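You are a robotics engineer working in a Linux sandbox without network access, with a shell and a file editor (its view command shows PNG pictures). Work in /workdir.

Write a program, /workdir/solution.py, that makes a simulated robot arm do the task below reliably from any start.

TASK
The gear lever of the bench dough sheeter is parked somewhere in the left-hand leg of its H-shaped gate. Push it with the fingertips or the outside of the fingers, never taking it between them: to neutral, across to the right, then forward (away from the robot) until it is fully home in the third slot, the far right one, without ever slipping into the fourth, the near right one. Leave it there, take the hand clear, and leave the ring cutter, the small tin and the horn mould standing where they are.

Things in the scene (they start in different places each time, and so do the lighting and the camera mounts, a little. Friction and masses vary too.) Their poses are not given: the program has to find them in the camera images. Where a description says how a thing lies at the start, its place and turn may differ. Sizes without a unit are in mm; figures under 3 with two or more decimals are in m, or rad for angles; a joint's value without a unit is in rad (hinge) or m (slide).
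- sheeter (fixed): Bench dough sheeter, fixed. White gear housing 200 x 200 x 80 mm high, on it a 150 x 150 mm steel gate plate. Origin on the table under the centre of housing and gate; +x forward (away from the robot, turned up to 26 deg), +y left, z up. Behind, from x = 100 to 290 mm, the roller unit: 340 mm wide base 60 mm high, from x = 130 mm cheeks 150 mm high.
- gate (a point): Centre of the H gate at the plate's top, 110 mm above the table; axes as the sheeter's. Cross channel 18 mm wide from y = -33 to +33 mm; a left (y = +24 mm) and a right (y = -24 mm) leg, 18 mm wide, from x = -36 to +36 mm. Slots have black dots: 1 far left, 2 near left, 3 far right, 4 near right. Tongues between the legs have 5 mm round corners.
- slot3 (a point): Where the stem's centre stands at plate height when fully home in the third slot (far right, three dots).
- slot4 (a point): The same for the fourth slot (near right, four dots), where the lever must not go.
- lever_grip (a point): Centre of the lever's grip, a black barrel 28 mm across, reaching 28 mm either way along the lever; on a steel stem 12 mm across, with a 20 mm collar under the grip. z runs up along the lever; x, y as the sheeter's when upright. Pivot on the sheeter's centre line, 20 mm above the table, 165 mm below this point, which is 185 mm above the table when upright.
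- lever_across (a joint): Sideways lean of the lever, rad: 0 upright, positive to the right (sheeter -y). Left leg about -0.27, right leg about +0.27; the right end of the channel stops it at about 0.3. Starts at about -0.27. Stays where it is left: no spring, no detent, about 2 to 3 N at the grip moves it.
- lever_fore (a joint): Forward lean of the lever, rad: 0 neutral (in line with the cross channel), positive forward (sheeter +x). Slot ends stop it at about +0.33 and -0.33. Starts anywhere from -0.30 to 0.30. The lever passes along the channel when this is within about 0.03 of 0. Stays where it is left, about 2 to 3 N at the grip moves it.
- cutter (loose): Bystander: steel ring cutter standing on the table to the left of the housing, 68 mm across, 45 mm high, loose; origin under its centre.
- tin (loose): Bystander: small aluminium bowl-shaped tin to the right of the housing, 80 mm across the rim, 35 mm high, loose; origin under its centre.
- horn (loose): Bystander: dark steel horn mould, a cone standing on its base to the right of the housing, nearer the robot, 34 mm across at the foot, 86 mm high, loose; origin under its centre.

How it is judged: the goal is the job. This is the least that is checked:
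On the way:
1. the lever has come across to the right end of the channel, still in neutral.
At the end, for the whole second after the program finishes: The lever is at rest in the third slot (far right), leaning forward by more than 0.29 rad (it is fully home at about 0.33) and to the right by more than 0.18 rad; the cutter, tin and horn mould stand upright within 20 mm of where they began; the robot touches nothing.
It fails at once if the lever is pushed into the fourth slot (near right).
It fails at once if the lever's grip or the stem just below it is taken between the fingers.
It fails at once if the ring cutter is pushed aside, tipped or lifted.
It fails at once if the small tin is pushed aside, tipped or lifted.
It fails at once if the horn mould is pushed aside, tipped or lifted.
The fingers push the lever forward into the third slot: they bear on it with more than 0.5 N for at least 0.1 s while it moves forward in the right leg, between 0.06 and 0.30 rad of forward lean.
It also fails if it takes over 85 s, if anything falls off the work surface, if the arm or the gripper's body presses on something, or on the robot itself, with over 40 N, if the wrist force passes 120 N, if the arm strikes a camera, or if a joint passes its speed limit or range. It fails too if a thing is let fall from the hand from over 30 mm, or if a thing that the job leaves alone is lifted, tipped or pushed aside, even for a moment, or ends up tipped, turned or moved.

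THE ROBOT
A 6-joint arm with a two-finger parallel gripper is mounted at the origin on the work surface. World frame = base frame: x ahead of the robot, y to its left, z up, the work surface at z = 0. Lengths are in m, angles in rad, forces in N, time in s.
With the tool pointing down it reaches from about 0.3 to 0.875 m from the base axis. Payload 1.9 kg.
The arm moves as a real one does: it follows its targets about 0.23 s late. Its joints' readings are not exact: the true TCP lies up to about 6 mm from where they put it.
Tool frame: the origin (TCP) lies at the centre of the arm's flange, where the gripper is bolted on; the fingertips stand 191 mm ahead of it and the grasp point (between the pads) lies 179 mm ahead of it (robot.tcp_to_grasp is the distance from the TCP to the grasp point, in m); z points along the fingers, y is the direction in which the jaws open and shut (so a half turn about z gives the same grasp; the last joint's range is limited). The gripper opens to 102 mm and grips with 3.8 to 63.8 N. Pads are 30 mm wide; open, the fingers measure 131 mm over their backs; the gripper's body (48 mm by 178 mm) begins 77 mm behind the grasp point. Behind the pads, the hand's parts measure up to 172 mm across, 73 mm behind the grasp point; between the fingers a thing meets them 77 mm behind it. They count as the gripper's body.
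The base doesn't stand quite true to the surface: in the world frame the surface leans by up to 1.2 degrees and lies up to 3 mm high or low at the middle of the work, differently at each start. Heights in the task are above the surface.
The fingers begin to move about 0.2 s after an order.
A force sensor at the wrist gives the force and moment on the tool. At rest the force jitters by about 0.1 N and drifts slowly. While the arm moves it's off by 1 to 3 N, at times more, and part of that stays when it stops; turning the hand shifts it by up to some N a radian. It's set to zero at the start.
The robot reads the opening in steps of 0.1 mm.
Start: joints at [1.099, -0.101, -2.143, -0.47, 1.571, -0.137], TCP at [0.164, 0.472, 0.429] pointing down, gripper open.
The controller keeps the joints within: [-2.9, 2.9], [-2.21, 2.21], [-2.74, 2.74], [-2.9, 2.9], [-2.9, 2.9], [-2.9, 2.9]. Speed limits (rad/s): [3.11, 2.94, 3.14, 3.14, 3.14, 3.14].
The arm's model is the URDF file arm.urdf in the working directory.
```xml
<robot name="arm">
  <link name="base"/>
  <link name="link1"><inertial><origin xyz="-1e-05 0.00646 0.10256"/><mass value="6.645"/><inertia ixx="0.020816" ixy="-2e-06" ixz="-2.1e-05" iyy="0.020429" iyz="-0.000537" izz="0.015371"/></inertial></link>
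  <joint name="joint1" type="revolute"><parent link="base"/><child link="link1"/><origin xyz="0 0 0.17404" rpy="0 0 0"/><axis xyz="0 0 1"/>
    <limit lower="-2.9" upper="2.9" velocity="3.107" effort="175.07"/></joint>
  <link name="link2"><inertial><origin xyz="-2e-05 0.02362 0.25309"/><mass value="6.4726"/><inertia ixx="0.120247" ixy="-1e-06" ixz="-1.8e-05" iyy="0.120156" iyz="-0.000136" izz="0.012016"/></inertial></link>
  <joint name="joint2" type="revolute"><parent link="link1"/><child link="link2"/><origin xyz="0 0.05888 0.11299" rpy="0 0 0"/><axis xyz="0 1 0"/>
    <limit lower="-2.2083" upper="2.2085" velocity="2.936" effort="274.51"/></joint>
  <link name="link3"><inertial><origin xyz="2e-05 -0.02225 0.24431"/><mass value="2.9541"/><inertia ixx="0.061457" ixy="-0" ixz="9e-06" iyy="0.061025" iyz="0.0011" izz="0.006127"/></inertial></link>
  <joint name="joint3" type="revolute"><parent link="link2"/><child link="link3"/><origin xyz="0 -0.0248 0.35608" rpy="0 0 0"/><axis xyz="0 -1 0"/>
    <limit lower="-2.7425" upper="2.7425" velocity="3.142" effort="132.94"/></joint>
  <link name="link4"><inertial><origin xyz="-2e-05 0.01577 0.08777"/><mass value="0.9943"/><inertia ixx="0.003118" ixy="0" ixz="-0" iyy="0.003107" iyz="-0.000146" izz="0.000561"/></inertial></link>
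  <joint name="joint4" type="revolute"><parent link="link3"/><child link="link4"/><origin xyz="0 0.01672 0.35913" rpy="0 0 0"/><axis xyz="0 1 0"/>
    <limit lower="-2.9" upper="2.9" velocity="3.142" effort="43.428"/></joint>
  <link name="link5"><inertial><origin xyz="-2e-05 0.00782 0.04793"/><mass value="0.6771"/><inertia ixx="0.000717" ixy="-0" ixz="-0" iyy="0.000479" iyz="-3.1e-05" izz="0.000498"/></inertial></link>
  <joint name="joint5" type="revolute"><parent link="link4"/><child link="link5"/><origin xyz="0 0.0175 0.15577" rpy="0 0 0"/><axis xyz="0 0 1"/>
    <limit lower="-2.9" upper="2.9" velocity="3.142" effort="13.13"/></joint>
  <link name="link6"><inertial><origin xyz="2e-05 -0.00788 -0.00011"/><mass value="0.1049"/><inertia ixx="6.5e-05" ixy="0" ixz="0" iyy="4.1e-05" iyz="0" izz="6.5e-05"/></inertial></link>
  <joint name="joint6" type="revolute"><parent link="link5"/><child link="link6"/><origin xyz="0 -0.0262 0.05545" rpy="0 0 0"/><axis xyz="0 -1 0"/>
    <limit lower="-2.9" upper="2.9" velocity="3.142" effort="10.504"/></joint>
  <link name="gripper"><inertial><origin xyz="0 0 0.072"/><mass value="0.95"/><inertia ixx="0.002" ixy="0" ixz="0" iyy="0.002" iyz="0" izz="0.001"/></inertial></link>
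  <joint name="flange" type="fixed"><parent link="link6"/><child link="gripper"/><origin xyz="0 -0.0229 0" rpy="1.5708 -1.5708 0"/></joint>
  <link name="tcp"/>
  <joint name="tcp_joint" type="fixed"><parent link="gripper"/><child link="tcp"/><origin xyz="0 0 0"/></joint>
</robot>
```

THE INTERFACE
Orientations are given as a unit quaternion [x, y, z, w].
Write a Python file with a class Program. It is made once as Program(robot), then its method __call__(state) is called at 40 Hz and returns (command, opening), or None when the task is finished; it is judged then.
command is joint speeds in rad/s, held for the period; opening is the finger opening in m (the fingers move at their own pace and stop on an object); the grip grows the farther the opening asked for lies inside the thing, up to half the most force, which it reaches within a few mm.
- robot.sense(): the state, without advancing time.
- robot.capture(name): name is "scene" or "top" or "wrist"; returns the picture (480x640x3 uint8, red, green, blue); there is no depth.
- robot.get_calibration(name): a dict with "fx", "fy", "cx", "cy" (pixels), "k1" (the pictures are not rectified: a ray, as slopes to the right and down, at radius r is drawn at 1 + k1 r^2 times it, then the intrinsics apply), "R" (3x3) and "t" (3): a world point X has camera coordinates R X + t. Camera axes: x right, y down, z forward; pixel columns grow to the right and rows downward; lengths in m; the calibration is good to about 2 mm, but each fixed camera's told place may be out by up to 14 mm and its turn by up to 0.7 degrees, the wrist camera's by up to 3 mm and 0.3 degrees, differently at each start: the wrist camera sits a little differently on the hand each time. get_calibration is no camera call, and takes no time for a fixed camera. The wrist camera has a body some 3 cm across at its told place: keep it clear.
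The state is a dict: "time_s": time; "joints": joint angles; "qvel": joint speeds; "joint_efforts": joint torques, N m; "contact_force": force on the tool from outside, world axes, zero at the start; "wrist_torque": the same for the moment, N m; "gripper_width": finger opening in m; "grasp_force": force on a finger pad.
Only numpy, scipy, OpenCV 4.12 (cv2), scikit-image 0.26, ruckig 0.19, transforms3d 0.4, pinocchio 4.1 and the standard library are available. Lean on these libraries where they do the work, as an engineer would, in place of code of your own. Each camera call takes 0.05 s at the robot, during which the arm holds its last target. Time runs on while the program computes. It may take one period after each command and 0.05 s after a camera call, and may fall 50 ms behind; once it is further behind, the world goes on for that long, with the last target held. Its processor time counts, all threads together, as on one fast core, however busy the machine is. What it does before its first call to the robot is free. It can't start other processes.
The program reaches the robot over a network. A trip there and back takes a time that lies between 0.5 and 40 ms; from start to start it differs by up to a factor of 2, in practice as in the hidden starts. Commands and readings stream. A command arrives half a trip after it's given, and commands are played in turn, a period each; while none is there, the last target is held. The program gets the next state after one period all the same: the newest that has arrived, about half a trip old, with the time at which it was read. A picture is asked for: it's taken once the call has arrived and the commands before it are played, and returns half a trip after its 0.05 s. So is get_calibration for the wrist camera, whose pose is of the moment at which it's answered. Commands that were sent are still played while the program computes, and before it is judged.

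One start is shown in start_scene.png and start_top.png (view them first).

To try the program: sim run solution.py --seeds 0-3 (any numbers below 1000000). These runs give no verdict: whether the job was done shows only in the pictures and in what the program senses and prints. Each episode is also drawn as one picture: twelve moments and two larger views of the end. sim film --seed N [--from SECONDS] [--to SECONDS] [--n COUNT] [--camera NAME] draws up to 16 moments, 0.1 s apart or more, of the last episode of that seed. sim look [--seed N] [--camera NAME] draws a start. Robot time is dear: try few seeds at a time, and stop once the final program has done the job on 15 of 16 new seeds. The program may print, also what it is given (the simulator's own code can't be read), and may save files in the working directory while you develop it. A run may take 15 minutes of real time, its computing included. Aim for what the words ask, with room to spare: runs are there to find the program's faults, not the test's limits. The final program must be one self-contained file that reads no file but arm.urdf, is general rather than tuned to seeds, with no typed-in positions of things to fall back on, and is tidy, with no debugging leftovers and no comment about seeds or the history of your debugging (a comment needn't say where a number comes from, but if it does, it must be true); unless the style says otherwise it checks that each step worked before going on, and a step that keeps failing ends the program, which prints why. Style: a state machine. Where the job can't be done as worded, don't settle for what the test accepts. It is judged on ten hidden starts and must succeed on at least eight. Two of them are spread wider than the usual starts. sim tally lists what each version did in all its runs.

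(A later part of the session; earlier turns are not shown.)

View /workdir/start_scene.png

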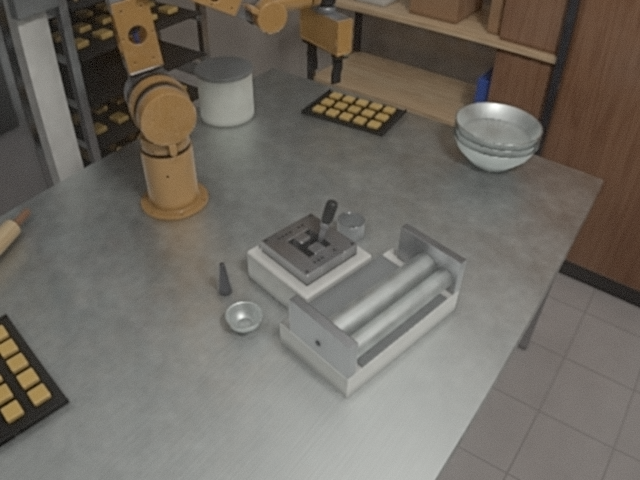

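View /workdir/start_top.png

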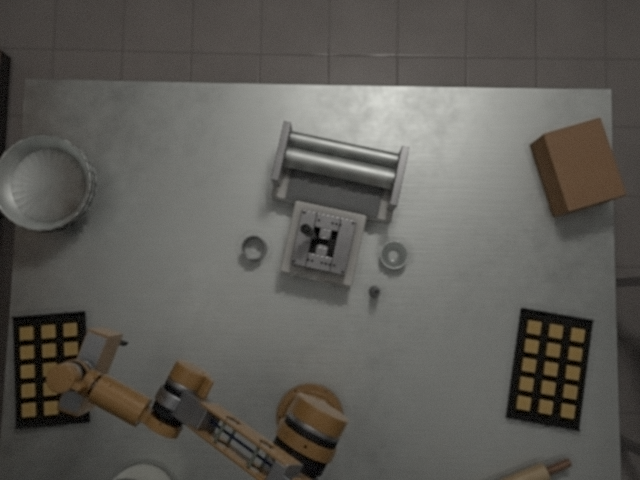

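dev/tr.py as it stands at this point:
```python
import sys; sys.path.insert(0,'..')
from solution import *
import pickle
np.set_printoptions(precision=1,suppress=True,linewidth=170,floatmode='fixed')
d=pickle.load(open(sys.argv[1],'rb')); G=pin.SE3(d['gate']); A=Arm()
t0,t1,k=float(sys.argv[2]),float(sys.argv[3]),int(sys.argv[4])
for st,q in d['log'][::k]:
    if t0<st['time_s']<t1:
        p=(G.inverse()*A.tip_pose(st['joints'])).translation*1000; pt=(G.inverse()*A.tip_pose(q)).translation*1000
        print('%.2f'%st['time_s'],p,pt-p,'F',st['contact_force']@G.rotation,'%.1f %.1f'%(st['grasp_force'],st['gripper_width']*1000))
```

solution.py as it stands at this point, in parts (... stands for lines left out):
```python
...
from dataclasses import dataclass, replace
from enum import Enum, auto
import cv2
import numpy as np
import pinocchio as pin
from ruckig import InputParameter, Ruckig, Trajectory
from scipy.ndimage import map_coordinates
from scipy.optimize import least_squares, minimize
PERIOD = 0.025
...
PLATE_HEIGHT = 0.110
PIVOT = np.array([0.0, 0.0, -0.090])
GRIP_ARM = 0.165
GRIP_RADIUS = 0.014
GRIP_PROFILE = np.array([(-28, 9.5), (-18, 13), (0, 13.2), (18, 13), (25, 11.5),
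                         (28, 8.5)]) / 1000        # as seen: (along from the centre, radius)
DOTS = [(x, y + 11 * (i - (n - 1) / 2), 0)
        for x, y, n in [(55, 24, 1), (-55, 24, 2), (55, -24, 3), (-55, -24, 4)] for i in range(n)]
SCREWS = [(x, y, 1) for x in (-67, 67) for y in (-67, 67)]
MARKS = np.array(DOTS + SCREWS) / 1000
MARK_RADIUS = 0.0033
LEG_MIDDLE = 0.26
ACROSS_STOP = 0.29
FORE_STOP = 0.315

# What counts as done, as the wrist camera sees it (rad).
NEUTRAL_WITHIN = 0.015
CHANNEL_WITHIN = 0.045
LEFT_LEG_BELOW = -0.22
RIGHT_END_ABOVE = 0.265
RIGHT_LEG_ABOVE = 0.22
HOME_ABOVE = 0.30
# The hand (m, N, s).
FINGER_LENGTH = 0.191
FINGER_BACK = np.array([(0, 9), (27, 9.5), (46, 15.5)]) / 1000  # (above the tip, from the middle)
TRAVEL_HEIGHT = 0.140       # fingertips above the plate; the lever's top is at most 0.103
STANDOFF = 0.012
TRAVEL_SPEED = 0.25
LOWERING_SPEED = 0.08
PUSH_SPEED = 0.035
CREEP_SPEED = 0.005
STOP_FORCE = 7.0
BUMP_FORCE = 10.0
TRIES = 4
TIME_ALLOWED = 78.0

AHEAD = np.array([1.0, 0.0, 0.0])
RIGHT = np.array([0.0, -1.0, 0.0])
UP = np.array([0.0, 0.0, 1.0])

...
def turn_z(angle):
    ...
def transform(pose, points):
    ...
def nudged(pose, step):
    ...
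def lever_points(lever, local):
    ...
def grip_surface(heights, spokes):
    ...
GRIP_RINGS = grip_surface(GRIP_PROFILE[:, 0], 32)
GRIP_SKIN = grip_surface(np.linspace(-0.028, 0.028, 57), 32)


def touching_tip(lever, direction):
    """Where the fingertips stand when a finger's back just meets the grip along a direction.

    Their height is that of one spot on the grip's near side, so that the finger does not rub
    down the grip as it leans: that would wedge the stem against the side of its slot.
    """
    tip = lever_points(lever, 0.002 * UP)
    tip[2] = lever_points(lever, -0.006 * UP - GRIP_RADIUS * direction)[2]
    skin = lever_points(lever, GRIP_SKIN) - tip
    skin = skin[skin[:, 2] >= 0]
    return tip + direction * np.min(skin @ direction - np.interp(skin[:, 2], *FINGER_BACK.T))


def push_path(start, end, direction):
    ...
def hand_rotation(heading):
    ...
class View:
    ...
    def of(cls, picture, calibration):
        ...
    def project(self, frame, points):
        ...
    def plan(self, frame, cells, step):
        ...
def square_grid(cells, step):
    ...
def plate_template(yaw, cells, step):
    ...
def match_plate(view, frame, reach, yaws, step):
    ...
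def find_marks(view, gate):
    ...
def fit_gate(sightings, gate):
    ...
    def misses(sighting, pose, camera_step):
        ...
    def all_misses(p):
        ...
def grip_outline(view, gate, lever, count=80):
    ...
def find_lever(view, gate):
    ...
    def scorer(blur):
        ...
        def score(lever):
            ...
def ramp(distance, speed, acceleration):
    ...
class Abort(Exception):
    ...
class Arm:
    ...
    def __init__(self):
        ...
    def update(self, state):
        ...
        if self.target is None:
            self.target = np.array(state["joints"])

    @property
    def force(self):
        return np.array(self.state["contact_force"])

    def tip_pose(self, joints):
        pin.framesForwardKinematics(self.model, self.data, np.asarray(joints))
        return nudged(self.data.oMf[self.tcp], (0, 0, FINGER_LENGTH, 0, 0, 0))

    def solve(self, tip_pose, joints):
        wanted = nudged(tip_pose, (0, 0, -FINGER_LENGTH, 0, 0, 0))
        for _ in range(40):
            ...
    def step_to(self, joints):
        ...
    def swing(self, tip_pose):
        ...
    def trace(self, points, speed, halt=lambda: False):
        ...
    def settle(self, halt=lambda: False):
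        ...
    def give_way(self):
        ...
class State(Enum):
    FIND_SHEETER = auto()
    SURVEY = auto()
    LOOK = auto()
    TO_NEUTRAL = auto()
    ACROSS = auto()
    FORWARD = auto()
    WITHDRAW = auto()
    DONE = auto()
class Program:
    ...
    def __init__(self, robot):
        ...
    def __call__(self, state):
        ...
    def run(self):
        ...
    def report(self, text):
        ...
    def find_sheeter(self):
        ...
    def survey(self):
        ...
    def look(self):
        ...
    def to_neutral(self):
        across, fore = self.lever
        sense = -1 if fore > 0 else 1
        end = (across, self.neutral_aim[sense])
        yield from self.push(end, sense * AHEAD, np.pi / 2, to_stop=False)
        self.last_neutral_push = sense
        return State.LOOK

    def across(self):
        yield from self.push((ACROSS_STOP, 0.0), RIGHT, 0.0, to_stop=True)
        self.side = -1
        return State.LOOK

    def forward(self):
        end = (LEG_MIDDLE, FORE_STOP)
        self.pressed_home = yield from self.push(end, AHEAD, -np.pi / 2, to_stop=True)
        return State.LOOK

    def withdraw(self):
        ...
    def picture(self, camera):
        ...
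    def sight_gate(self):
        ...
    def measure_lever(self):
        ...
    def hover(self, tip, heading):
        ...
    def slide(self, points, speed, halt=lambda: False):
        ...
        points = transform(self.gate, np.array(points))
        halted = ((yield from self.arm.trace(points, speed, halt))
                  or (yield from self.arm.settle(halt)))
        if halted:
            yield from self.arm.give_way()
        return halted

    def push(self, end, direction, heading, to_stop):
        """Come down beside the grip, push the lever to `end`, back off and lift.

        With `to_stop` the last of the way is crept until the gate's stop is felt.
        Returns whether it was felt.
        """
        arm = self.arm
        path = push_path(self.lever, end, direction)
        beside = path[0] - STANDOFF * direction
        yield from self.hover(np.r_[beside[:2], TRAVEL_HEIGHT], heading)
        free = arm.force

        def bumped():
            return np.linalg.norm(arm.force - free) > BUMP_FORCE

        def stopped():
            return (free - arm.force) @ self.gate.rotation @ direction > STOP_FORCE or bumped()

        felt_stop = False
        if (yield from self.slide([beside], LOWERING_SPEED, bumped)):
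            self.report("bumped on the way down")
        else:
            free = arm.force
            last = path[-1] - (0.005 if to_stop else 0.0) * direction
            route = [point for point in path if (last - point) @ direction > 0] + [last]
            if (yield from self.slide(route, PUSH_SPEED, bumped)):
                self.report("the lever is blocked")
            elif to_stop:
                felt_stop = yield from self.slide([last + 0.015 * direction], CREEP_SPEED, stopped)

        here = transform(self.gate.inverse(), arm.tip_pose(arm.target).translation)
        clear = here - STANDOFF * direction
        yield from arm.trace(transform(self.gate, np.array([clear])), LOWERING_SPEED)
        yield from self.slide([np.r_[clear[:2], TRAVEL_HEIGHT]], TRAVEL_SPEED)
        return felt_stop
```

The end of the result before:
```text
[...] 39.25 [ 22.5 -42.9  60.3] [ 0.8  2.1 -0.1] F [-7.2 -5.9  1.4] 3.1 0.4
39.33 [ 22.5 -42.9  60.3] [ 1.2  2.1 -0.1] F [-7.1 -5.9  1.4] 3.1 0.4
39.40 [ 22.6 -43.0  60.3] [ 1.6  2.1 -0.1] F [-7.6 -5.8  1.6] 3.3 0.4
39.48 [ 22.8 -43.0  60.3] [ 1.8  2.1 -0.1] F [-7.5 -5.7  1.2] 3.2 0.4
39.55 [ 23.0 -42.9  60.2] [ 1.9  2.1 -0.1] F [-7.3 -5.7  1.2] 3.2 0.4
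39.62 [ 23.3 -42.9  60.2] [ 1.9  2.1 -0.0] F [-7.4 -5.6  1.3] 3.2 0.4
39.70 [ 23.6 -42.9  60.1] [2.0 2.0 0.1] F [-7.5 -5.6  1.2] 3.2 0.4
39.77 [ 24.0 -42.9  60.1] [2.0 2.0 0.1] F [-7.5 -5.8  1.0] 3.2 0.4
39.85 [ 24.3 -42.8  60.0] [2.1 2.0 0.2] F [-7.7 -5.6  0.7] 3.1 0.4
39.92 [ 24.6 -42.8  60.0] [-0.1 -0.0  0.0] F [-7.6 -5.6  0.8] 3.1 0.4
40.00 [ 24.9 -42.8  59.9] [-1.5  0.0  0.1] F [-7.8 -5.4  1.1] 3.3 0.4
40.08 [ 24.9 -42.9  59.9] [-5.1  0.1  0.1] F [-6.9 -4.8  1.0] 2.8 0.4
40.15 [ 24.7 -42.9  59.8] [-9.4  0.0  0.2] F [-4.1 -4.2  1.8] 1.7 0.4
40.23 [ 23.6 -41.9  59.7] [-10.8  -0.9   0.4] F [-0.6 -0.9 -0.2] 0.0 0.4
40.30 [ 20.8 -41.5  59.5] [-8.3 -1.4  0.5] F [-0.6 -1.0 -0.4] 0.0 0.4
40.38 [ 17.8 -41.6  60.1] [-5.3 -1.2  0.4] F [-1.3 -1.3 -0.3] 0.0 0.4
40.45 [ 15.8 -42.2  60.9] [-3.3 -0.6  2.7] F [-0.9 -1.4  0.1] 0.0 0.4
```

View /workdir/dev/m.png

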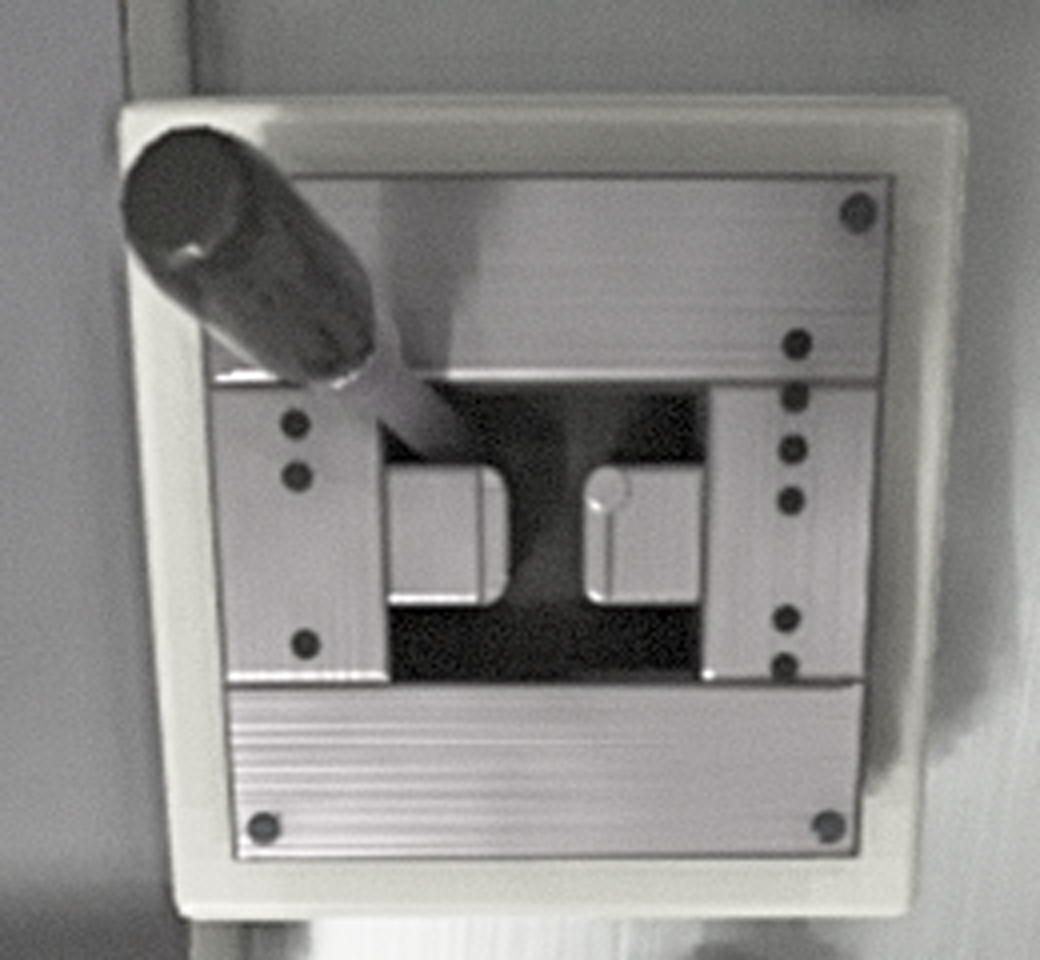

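```bash
cd /workdir; cat solution.py dev/hook.py > dev/t.py; cat >> dev/t.py <<'E'
_Q=Program
class Program(_Q):
    def forward(self):
        global BUMP_FORCE, STOP_FORCE
        yield from self.push((0.262,self.lever[1]), -RIGHT, 0.0, to_stop=False)
        self.lever = yield from self.measure_lever()
        BUMP_FORCE=20; STOP_FORCE=14
        yield from self.push((self.lever[0], FORE_STOP), AHEAD, -np.pi / 2, to_stop=True)
        self.lever = yield from self.measure_lever()
        return State.DONE
E
sim run dev/t.py --seeds 7; cd dev;  f=$(ls -t run_*|head -1); python3 tr.py $f 7.5 11 4; echo;  python3 tr.py $f 37 47 4
```

```text
seed 7: ran (47.01 s, 0.97 s of it while the program computed)
  peaks (forces smoothed over 0.04 s; joint_speed as a share of its limit): {'wrist_N': 16.91, 'joint_speed': 0.63}
  printed:
      0.0 s  FIND_SHEETER
      0.0 s  SURVEY
      2.4 s  LOOK
      4.5 s  lever across -0.266, fore +0.093 (match 0.67)
      4.5 s  TO_NEUTRAL
     10.9 s  LOOK
     12.3 s  lever across -0.266, fore -0.005 (match 0.65)
     12.3 s  ACROSS
     23.2 s  LOOK
     25.3 s  lever across +0.295, fore -0.006 (match 0.71)
     25.3 s  FORWARD
     34.2 s  lever across +0.272, fore -0.006 (match 0.68)
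     45.4 s  lever across +0.291, fore +0.310 (match 0.73)
     45.4 s  done: the lever is home in the third slot
    gate [0.5636 0.1177 0.1162] [ 0.01  -0.008  0.19 ]
seed 7 drawn, picture: /workdir/pics/film_6_7.png
1 run
7.58 [51.4 44.2 62.2] [-0.2 -0.0 -1.4] F [-0.5  0.7  0.1] 0.0 0.4
7.68 [51.6 44.2 61.9] [-0.4 -0.0 -1.2] F [-0.4  0.7  0.2] 0.0 0.4
7.78 [51.6 44.2 61.6] [-0.4 -0.0 -0.9] F [-0.3  0.7  0.0] 0.0 0.4
7.88 [51.5 44.2 61.3] [-2.1 -0.0 -0.6] F [-0.4  0.8  0.3] 0.0 0.4
7.98 [51.2 44.2 60.9] [-5.3 -0.0 -0.2] F [-0.3  0.6  0.5] 0.0 0.4
8.08 [49.5 44.2 59.9] [-7.1 -0.1  0.8] F [-0.3  0.8  0.0] 0.0 0.4
8.18 [47.0 44.3 59.9] [-8.0 -0.2  0.8] F [-0.4  0.7 -0.4] 0.0 0.4
8.28 [44.1 44.4 60.6] [-8.6 -0.2  0.6] F [-0.2  0.3 -0.0] 0.0 0.4
8.38 [40.8 44.5 61.1] [-8.8 -0.2  0.6] F [ 0.7  0.7 -0.5] 0.5 0.4
8.48 [37.7 44.5 61.6] [-9.1 -0.3  0.5] F [ 1.7  0.8 -0.5] 1.0 0.4
8.58 [34.3 44.7 62.0] [-9.2 -0.4  0.4] F [1.9 1.0 0.5] 1.0 0.4
8.68 [30.8 44.7 62.4] [-8.5 -0.5  0.2] F [1.7 1.0 0.1] 1.0 0.4
8.78 [27.3 44.8 62.7] [-5.3 -0.5 -0.1] F [1.4 0.8 0.8] 1.0 0.4
8.88 [24.7 44.6 63.0] [-2.7 -0.4 -0.4] F [1.8 1.1 0.4] 1.0 0.4
8.98 [23.4 44.5 63.1] [-1.4 -0.2 -0.5] F [1.8 1.9 0.9] 1.0 0.4
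9.08 [22.9 44.4 63.0] [-0.9 -0.2 -0.4] F [1.7 2.0 1.2] 1.0 0.4
9.18 [22.5 44.3 62.8] [-0.5 -0.1 -0.2] F [1.9 1.8 1.2] 1.0 0.4
9.28 [22.4 44.3 62.8] [ 0.7 -0.0 -0.1] F [1.8 1.7 1.3] 1.0 0.4
9.38 [22.4 44.3 62.8] [ 5.9 -0.0 -0.1] F [1.7 1.8 1.2] 1.0 0.4
9.48 [23.2 44.2 63.0] [10.0  0.1 -0.3] F [-0.2  0.8 -0.2] 0.4 0.4
9.58 [26.6 44.1 63.0] [ 7.4  0.2 -0.4] F [-0.3  1.1 -0.1] 0.0 0.4
9.68 [30.4 44.0 62.5] [3.6 0.3 1.2] F [-0.3  0.8 -0.0] 0.0 0.4
9.78 [32.3 43.9 62.0] [1.8 0.4 8.7] F [-0.4  0.8 -0.4] 0.0 0.4
9.88 [32.9 43.9 63.1] [ 1.1  0.6 22.5] F [-0.2  0.5 -0.4] 0.0 0.4
9.98 [33.0 44.0 68.0] [ 1.0  0.6 37.3] F [-0.0  0.7 -1.2] 0.0 0.4
10.08 [33.5 44.1 80.1] [ 0.5  0.6 43.6] F [-0.4  0.7 -1.5] 0.0 0.4
10.18 [34.4 44.2 96.9] [-0.4  0.5 38.3] F [-0.9  0.9 -0.4] 0.0 0.4
10.28 [ 35.1  44.4 114.3] [-1.1  0.4 24.7] F [-0.4  1.2  0.3] 0.0 0.4
10.38 [ 35.4  44.5 127.9] [-1.4  0.3 11.4] F [-1.0  0.4  0.9] 0.0 0.4
10.48 [ 35.1  44.6 134.9] [-1.1  0.2  4.3] F [-0.4  0.4  0.4] 0.0 0.4
10.58 [ 34.4  44.6 136.8] [-0.4  0.1  2.4] F [-0.5  0.7  0.2] 0.0 0.4
10.68 [ 34.0  44.7 137.4] [0.0 0.1 1.9] F [-0.6  0.8  0.0] 0.0 0.4
10.78 [ 34.0  44.7 138.0] [0.0 0.1 1.3] F [-0.6  0.6 -0.1] 0.0 0.4
10.88 [ 34.0  44.7 138.6] [-0.0  0.1  0.7] F [-0.6  0.7  0.0] 0.0 0.4
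10.98 [ 34.1  44.7 138.9] [-0.3 -0.7  0.3] F [-0.3  0.8 -0.1] 0.0 0.4

37.03 [-35.4 -45.1  71.7] [-0.1  0.4 -8.7] F [-2.1 -1.8  0.1] 0.0 0.4
37.13 [-35.7 -44.9  66.5] [ 0.2  0.1 -3.5] F [-2.3 -2.0 -0.4] 0.0 0.4
37.23 [-35.4 -44.9  64.6] [-0.0  0.1 -1.7] F [-2.4 -1.7  0.1] 0.0 0.4
37.33 [-35.2 -44.9  64.3] [-0.3  0.1 -1.3] F [-2.4 -1.5  0.3] 0.0 0.4
37.43 [-35.1 -44.9  64.0] [-0.4  0.1 -1.0] F [-2.4 -1.5  0.1] 0.0 0.4
37.53 [-35.2 -44.8  63.7] [-0.2  0.1 -0.7] F [-2.6 -1.4  0.0] 0.0 0.4
37.63 [-35.2 -44.8  63.5] [ 2.4  0.0 -0.5] F [-2.5 -1.6  0.1] 0.0 0.4
37.73 [-35.3 -44.8  62.9] [ 5.9 -0.0  0.0] F [-2.4 -1.4 -0.0] 0.0 0.4
37.83 [-33.6 -44.7  62.9] [ 7.7 -0.0  0.1] F [-2.6 -1.5 -0.0] 0.0 0.4
37.93 [-30.3 -44.9  63.3] [ 8.0  0.1 -0.2] F [-2.6 -1.6  0.4] 0.0 0.4
38.03 [-27.2 -44.8  63.1] [8.3 0.1 0.1] F [-2.6 -1.8  0.2] 0.0 0.4
38.13 [-23.9 -44.8  63.1] [8.6 0.1 0.4] F [-4.5 -1.8  1.4] 1.0 0.4
38.23 [-20.5 -44.9  63.3] [8.7 0.2 0.3] F [-4.8 -1.5  1.5] 1.1 0.4
38.33 [-17.1 -44.8  63.5] [8.8 0.2 0.1] F [-4.8 -2.1  1.3] 1.1 0.4
38.43 [-13.6 -44.8  63.6] [8.8 0.3 0.0] F [-4.8 -2.0  1.2] 1.1 0.4
38.53 [-10.1 -44.7  63.6] [ 8.8  0.3 -0.2] F [-4.5 -2.2  1.1] 1.1 0.4
38.63 [ -6.7 -44.7  63.6] [ 8.9  0.4 -0.3] F [-6.9 -3.7  2.4] 2.3 0.4
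38.73 [ -3.7 -45.3  63.3] [ 9.3  1.2 -0.3] F [-11.0  -6.6   4.3] 4.6 0.4
38.83 [ -0.6 -46.0  62.9] [ 9.7  2.1 -0.2] F [-13.2  -8.6   4.8] 5.8 0.4
38.93 [  2.6 -46.3  62.5] [ 9.9  2.6 -0.1] F [-12.6  -8.7   2.7] 5.1 0.4
39.03 [  6.0 -46.1  62.0] [10.0  2.6 -0.1] F [-11.4  -8.3   2.1] 4.6 0.4
39.13 [  9.5 -45.9  61.5] [10.0  2.6 -0.2] F [-12.0  -7.6   2.4] 4.9 0.4
39.23 [ 12.9 -45.8  61.1] [ 9.5  3.0 -1.1] F [-11.7  -9.1   1.9] 4.7 0.4
39.33 [ 16.4 -45.5  60.6] [ 6.6  2.9 -0.9] F [-11.2  -8.0   2.7] 4.4 0.4
39.43 [ 19.5 -45.1  60.0] [ 3.6  2.5 -0.3] F [-9.8 -8.0  4.3] 4.2 0.4
39.53 [ 21.2 -44.6  59.6] [1.9 2.0 0.1] F [-9.6 -7.3  4.5] 4.1 0.4
39.63 [ 21.9 -44.3  59.4] [1.2 1.7 0.3] F [-8.9 -7.0  3.7] 3.5 0.4
39.73 [ 22.2 -44.2  59.3] [0.9 1.6 0.3] F [-9.1 -6.7  3.7] 3.6 0.4
39.83 [ 22.3 -44.2  59.3] [0.7 1.6 0.4] F [-9.1 -6.9  3.7] 3.7 0.4
39.93 [ 22.4 -44.2  59.3] [0.7 1.6 0.4] F [-9.2 -7.0  3.7] 3.7 0.4
40.03 [ 22.4 -44.2  59.3] [0.6 1.6 0.4] F [-9.3 -6.9  3.7] 3.7 0.4
40.13 [ 22.4 -44.2  59.3] [0.6 1.6 0.4] F [-9.3 -7.0  3.7] 3.7 0.4
40.23 [ 22.4 -44.2  59.3] [0.6 1.6 0.4] F [-9.3 -7.0  3.8] 3.7 0.4
40.33 [ 22.4 -44.2  59.3] [0.6 1.6 0.4] F [-9.3 -7.0  3.7] 3.7 0.4
40.43 [ 22.4 -44.2  59.3] [0.6 1.6 0.4] F [-9.3 -7.0  3.7] 3.7 0.4
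40.53 [ 22.4 -44.2  59.3] [0.6 1.6 0.4] F [-9.2 -6.8  3.7] 3.7 0.4
40.63 [ 22.4 -44.2  59.3] [0.6 1.6 0.4] F [-9.3 -6.8  3.7] 3.7 0.4
40.73 [ 22.4 -44.2  59.3] [0.6 1.6 0.4] F [-9.4 -6.9  3.8] 3.7 0.4
40.83 [ 22.4 -44.2  59.3] [0.6 1.6 0.4] F [-9.3 -6.9  3.8] 3.7 0.4
40.93 [ 22.4 -44.2  59.3] [1.0 1.6 0.4] F [-9.2 -6.9  3.6] 3.7 0.4
41.03 [ 22.5 -44.2  59.3] [1.5 1.6 0.4] F [-9.6 -6.8  3.6] 3.9 0.4
41.13 [ 22.7 -44.2  59.3] [1.7 1.6 0.4] F [-9.5 -6.7  3.2] 3.7 0.4
41.23 [ 23.1 -44.1  59.2] [1.8 1.6 0.5] F [-9.5 -6.8  3.0] 3.7 0.4
41.33 [ 23.5 -44.1  59.2] [1.9 1.5 0.5] F [-9.6 -6.4  2.3] 3.6 0.4
41.43 [ 24.0 -44.1  59.1] [1.9 1.5 0.6] F [-9.7 -6.5  2.2] 3.7 0.4
41.53 [ 24.4 -44.1  59.0] [2.0 1.5 0.7] F [-9.8 -6.2  1.8] 3.6 0.4
41.63 [ 24.9 -44.1  58.9] [2.1 1.5 0.7] F [-9.7 -6.1  1.6] 3.6 0.4
41.73 [ 25.3 -44.0  58.9] [2.1 1.5 0.8] F [-9.7 -6.3  1.4] 3.6 0.4
41.83 [ 25.7 -44.0  58.8] [2.2 1.4 0.9] F [-10.0  -6.4   1.3] 3.7 0.4
41.93 [ 26.2 -44.0  58.7] [2.3 1.4 1.0] F [-10.9  -6.3   1.6] 4.3 0.4
42.03 [ 26.6 -44.0  58.6] [2.4 1.4 1.1] F [-11.9  -6.4   2.0] 4.7 0.4
42.13 [ 26.9 -44.0  58.5] [2.5 1.4 1.2] F [-13.2  -6.4   2.8] 5.5 0.4
42.23 [ 27.3 -44.0  58.4] [2.7 1.4 1.3] F [-15.7  -6.7   4.2] 6.9 0.4
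42.33 [ 27.6 -44.0  58.3] [-0.3  0.0  0.0] F [-17.9  -6.6   5.3] 8.0 0.4
42.43 [ 27.7 -44.1  58.2] [-3.6  0.1  0.1] F [-17.2  -5.5   6.2] 7.8 0.4
42.53 [ 27.4 -44.2  58.2] [-9.2  0.1  0.1] F [-10.9  -5.5   6.3] 5.0 0.4
42.63 [ 25.5 -43.3  58.1] [-10.0  -0.7   0.2] F [-1.6 -1.5 -0.0] 0.0 0.4
42.73 [ 21.2 -42.7  57.9] [-5.8 -1.3  0.6] F [-2.5 -1.0  0.2] 0.0 0.4
42.83 [ 18.3 -42.9  58.6] [-2.9 -1.1  3.3] F [-2.7 -1.5  0.1] 0.0 0.4
42.93 [ 17.0 -43.4  59.4] [-1.6 -0.6 13.5] F [-2.6 -1.7 -0.6] 0.0 0.4
43.03 [ 15.7 -43.7  61.4] [-0.2 -0.3 29.8] F [-2.4 -1.4 -0.7] 0.0 0.4
43.13 [ 14.8 -43.7  68.9] [ 0.7 -0.3 43.1] F [-1.9 -2.1 -0.8] 0.0 0.4
43.23 [ 15.4 -43.9  83.8] [ 0.1 -0.1 44.9] F [-1.5 -1.3 -1.3] 0.0 0.4
43.33 [ 16.1 -44.0 102.0] [-0.6  0.0 35.7] F [-2.5 -2.1  0.1] 0.0 0.4
43.43 [ 16.7 -44.0 119.1] [-1.2  0.1 20.7] F [-2.0 -2.3 -0.1] 0.0 0.4
43.53 [ 16.8 -44.0 131.0] [-1.3  0.1  8.8] F [-1.7 -1.7  0.2] 0.0 0.4
43.63 [ 16.3 -44.0 136.3] [-0.8  0.0  3.6] F [-2.5 -1.9 -0.3] 0.0 0.4
43.73 [ 15.7 -44.0 137.5] [-0.2 -0.0  2.3] F [-2.1 -1.4 -0.1] 0.0 0.4
43.83 [ 15.4 -44.0 138.1] [ 0.1 -0.0  1.8] F [-2.3 -1.6 -0.2] 0.0 0.4
43.93 [ 15.5 -44.0 138.8] [ 0.0 -0.0  1.1] F [-2.4 -1.8 -0.2] 0.0 0.4
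44.03 [ 15.5 -44.0 139.3] [-0.0  0.0  0.5] F [-2.5 -1.5 -0.3] 0.0 0.4
44.13 [ 15.6 -44.0 139.6] [0.4 3.8 0.2] F [-2.3 -1.7 -0.1] 0.0 0.4
44.23 [ 15.6 -44.0 139.8] [ 2.4 20.3  0.1] F [-2.5 -2.1 -0.3] 0.0 0.4
44.33 [ 16.2 -40.8 140.2] [ 4.2 46.8 -0.4] F [-2.7 -2.4  0.1] 0.0 0.4
44.43 [ 17.8 -28.2 140.8] [ 3.5 67.3 -1.0] F [-2.5 -2.6  0.9] 0.0 0.4
44.53 [ 19.7  -5.4 140.6] [ 1.0 69.2 -0.8] F [-2.5 -1.6  1.2] 0.0 0.4
44.63 [ 20.9  22.5 140.2] [-0.7 51.6 -0.4] F [-2.2 -1.3  0.8] 0.0 0.4
44.73 [ 20.7  47.4 139.9] [-0.6 27.7 -0.1] F [-2.4 -0.5 -0.6] 0.0 0.4
44.83 [ 20.3  63.2 139.9] [-0.2 11.9 -0.1] F [-2.2 -0.5 -0.2] 0.0 0.4
44.93 [ 20.2  69.9 140.0] [-0.1  5.2 -0.2] F [-2.8 -1.2 -0.2] 0.0 0.4
45.03 [ 20.3  72.0 140.0] [-0.2  3.0 -0.2] F [-2.9 -1.4 -0.2] 0.0 0.4
45.13 [ 20.4  72.9 140.0] [-0.2  2.2 -0.2] F [-2.4 -1.7 -0.1] 0.0 0.4
45.23 [ 20.4  73.6 140.0] [-0.2  1.5 -0.2] F [-2.4 -1.8 -0.1] 0.0 0.4
45.33 [ 20.3  74.1 140.0] [-0.2  1.0 -0.2] F [-2.5 -1.6 -0.0] 0.0 0.4
```

```bash
cd /workdir; python3 - <<'E'
s=open('solution.py').read()
def rep(a,b):
    global s
    assert s.count(a)==1,a
    s=s.replace(a,b)
rep("LEG_MIDDLE = 0.26\nACROSS_STOP = 0.29\nFORE_STOP = 0.315\n","ACROSS_STOP = 0.295\nFORE_STOP = 0.31\n")
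rep("        end = (LEG_MIDDLE, FORE_STOP)\n        self.pressed_home = yield from self.push(end, AHEAD, -np.pi / 2, to_stop=True)\n",
    "        end = (ACROSS_STOP, FORE_STOP)\n        self.pressed_home = yield from self.push(end, AHEAD, -np.pi / 2, LEG_FORCE, to_stop=True)\n")
rep("np.pi / 2, to_stop=False)","np.pi / 2, LEG_FORCE, to_stop=False)")
rep("RIGHT, 0.0, to_stop=True)","RIGHT, 0.0, CHANNEL_FORCE, to_stop=True)")
rep('''STOP_FORCE = 7.0
BUMP_FORCE = 10.0
''','''BUMP_FORCE = 7.0            # the most while lowering
CHANNEL_FORCE = 14.0        # the most while pushing along the channel
LEG_FORCE = 30.0            # the most along a leg, where the stem drags on the slot's sides
STOP_RISE = 6.0             # this much above the sliding force, the lever is on its stop
''')
rep('''    Their height is that of one spot on the grip's near side, so that the finger does not rub
    down the grip as it leans: that would wedge the stem against the side of its slot.
''','''    Their height is that of one spot on the grip's near side, so that the finger does not rub
    along the grip as it leans.
''')
a=s.index("    def push(self"); b=s.index("        here = transform")
s=s[:a]+'''    def push(self, end, direction, heading, most_force, to_stop):
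        """Come down beside the grip, push the lever to `end`, back off and lift.

        With `to_stop` the last of the way is crept until the gate's stop is felt.
        Returns whether it was felt.
        """
        arm = self.arm
        path = push_path(self.lever, end, direction)
        beside = path[0] - STANDOFF * direction
        yield from self.hover(np.r_[beside[:2], TRAVEL_HEIGHT], heading)

        felt_stop = False
        if (yield from self.slide([beside], LOWERING_SPEED, arm.force_over(BUMP_FORCE))):
            self.report("bumped on the way down")
        else:
            blocked = arm.force_over(most_force)
            last = path[-1] - (0.005 if to_stop else 0.0) * direction
            route = [point for point in path if (last - point) @ direction > 0] + [last]
            if (yield from self.slide(route, PUSH_SPEED, blocked)):
                self.report("the lever is blocked")
            elif to_stop:
                stopped = arm.force_over(STOP_RISE, against=self.gate.rotation @ direction)
                felt_stop = yield from self.slide([last + 0.012 * direction], CREEP_SPEED,
                                                  lambda: stopped() or blocked())

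'''+s[b:]
rep('''    def tip_pose(self, joints):
''','''    def force_over(self, limit, against=None):
        """A test of whether the force has changed from now by over `limit`, or its part
        against a direction has."""
        start = self.force
        if against is None:
            return lambda: np.linalg.norm(self.force - start) > limit
        return lambda: (start - self.force) @ against > limit

    def tip_pose(self, joints):
''')
rep("PUSH_SPEED = 0.035","PUSH_SPEED = 0.03")
open('solution.py','w').write(s)
E
cat solution.py dev/hook.py > dev/t.py; sim run dev/t.py --seeds 0-2
```

```text
seed 0: ran (38.94 s, 0.81 s of it while the program computed)
  peaks (forces smoothed over 0.04 s; joint_speed as a share of its limit): {'wrist_N': 15.19, 'joint_speed': 0.63}
  printed:
      0.0 s  FIND_SHEETER
      0.0 s  SURVEY
      2.6 s  LOOK
      4.7 s  lever across -0.261, fore +0.026 (match 0.63)
      4.7 s  TO_NEUTRAL
     10.9 s  LOOK
     12.4 s  lever across -0.261, fore +0.001 (match 0.63)
     12.4 s  ACROSS
     23.7 s  LOOK
     25.7 s  lever across +0.295, fore -0.003 (match 0.61)
     25.7 s  FORWARD
     34.8 s  LOOK
     36.2 s  lever across +0.295, fore +0.309 (match 0.66)
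     36.2 s  WITHDRAW
     37.6 s  done: the lever is home in the third slot
    gate [ 0.4774 -0.0336  0.1146] [ 0.004  0.004 -0.44 ]
seed 1: ran (39.9 s, 0.8 s of it while the program computed)
  peaks (forces smoothed over 0.04 s; joint_speed as a share of its limit): {'wrist_N': 15.86, 'joint_speed': 0.63}
  printed:
      0.0 s  FIND_SHEETER
      0.0 s  SURVEY
      2.3 s  LOOK
      4.4 s  lever across -0.274, fore -0.057 (match 0.65)
      4.4 s  TO_NEUTRAL
     10.7 s  LOOK
     12.1 s  lever across -0.273, fore +0.000 (match 0.66)
     12.1 s  ACROSS
     23.5 s  LOOK
     25.5 s  lever across +0.299, fore -0.001 (match 0.60)
     25.5 s  FORWARD
     35.8 s  LOOK
     37.2 s  lever across +0.298, fore +0.311 (match 0.65)
     37.2 s  WITHDRAW
     38.6 s  done: the lever is home in the third slot
    gate [0.5068 0.1274 0.1099] [-0.007  0.013  0.397]
seed 2: ran (39.57 s, 0.81 s of it while the program computed)
  peaks (forces smoothed over 0.04 s; joint_speed as a share of its limit): {'wrist_N': 15.78, 'joint_speed': 0.63}
  printed:
      0.0 s  FIND_SHEETER
      0.0 s  SURVEY
      2.4 s  LOOK
      4.4 s  lever across -0.258, fore +0.067 (match 0.68)
      4.4 s  TO_NEUTRAL
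     10.9 s  LOOK
     12.3 s  lever across -0.260, fore +0.000 (match 0.67)
     12.3 s  ACROSS
     23.4 s  LOOK
     25.5 s  lever across +0.294, fore +0.000 (match 0.63)
     25.5 s  FORWARD
     35.5 s  LOOK
     36.9 s  lever across +0.298, fore +0.310 (match 0.65)
     36.9 s  WITHDRAW
     38.3 s  done: the lever is home in the third slot
    gate [0.5011 0.1269 0.1117] [ 0.007 -0.002  0.165]
seed 0 drawn, picture: /workdir/pics/film_9_0.png
seed 1 drawn, picture: /workdir/pics/film_9_1.png
seed 2 drawn, picture: /workdir/pics/film_9_2.png
3 run
```

View /workdir/pics/film_9_1.png

```bash
cd /workdir; cat solution.py dev/hook.py > dev/t2.py; cat >> dev/t2.py <<'E'
_Q=Program
class Program(_Q):
    def survey(self):
        nxt = yield from super().survey()
        self.lever = yield from self.measure_lever()
        s = 1 if self.gate.rotation[1,0] > 0 else -1
        yield from self.push((-0.29, s*0.30), s*AHEAD, np.pi/2, LEG_FORCE, to_stop=False)
        self.sightings=self.sightings[:1]
        return nxt
E
sim run dev/t2.py --seeds 0-1
```

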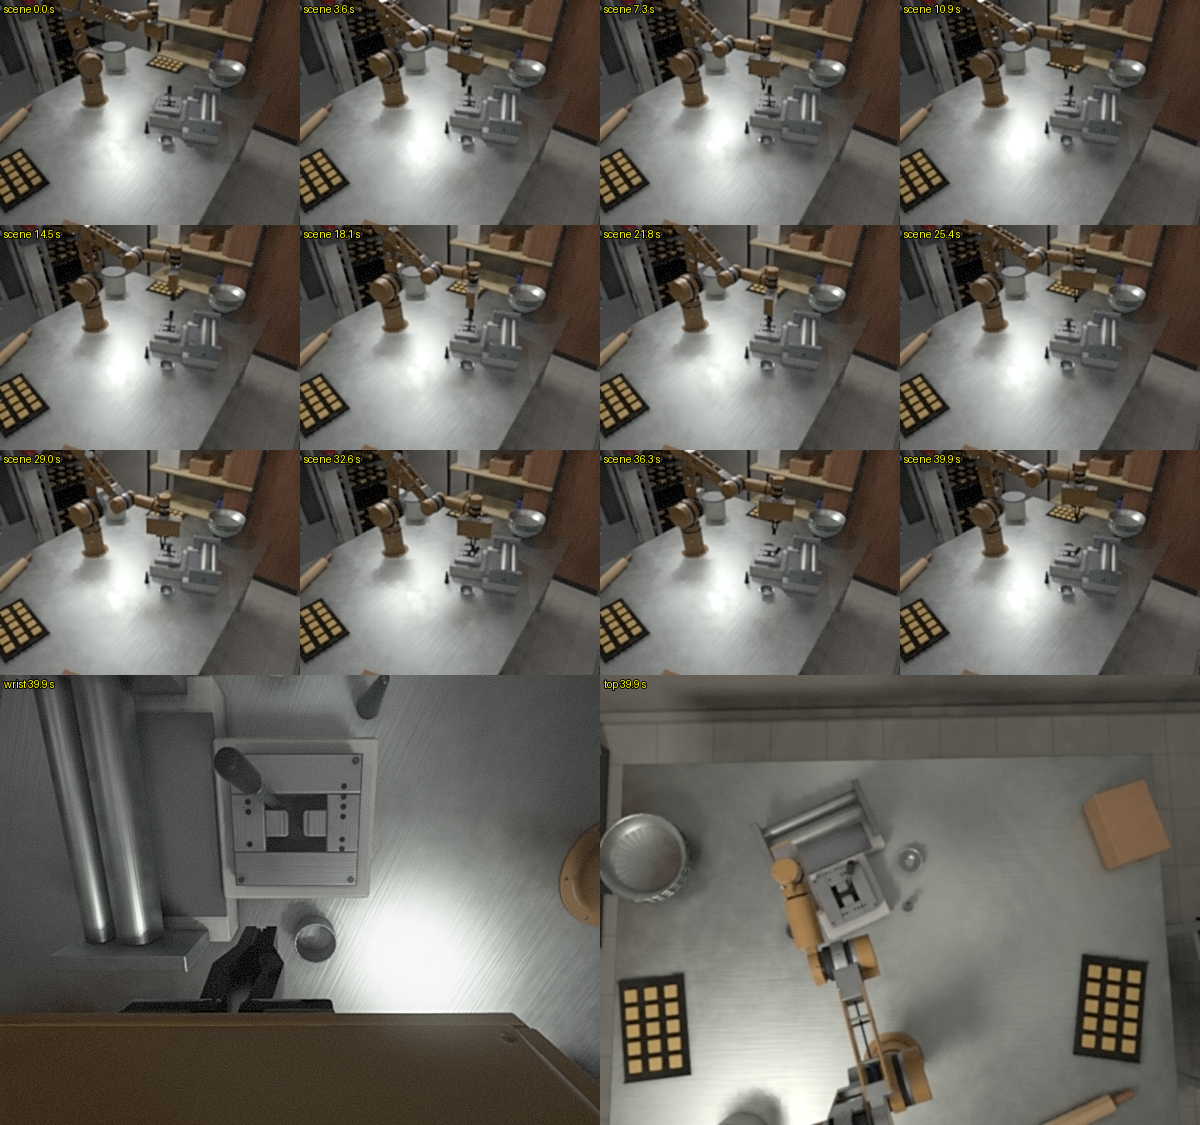

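```text
seed 0: ran (50.21 s, 0.96 s of it while the program computed)
  peaks (forces smoothed over 0.04 s; joint_speed as a share of its limit): {'wrist_N': 14.75, 'joint_speed': 0.63}
  printed:
      0.0 s  FIND_SHEETER
      0.0 s  SURVEY
      4.7 s  lever across -0.261, fore +0.026 (match 0.63)
     12.6 s  LOOK
     14.0 s  lever across -0.292, fore -0.289 (match 0.69)
     14.0 s  TO_NEUTRAL
     22.1 s  LOOK
     23.6 s  lever across -0.289, fore +0.002 (match 0.68)
     23.6 s  ACROSS
     35.0 s  LOOK
     37.0 s  lever across +0.294, fore -0.001 (match 0.61)
     37.0 s  FORWARD
     46.1 s  LOOK
     47.5 s  lever across +0.295, fore +0.309 (match 0.66)
     47.5 s  WITHDRAW
     48.9 s  done: the lever is home in the third slot
    gate [ 0.4774 -0.0337  0.1149] [ 0.005  0.005 -0.439]
seed 1: ran (51.12 s, 0.88 s of it while the program computed)
  peaks (forces smoothed over 0.04 s; joint_speed as a share of its limit): {'wrist_N': 15.86, 'joint_speed': 0.63}
  printed:
      0.0 s  FIND_SHEETER
      0.0 s  SURVEY
      4.4 s  lever across -0.275, fore -0.057 (match 0.64)
     12.4 s  LOOK
     13.8 s  lever across -0.287, fore +0.298 (match 0.67)
     13.8 s  TO_NEUTRAL
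     21.8 s  LOOK
     23.3 s  lever across -0.284, fore -0.005 (match 0.67)
     23.3 s  ACROSS
     34.7 s  LOOK
     36.7 s  lever across +0.298, fore -0.007 (match 0.60)
     36.7 s  FORWARD
     47.0 s  LOOK
     48.5 s  lever across +0.298, fore +0.312 (match 0.65)
     48.5 s  WITHDRAW
     49.8 s  done: the lever is home in the third slot
    gate [0.5067 0.1274 0.11  ] [-0.006  0.012  0.396]
seed 0 drawn, picture: /workdir/pics/film_11_0.png
seed 1 drawn, picture: /workdir/pics/film_11_1.png
2 run
```

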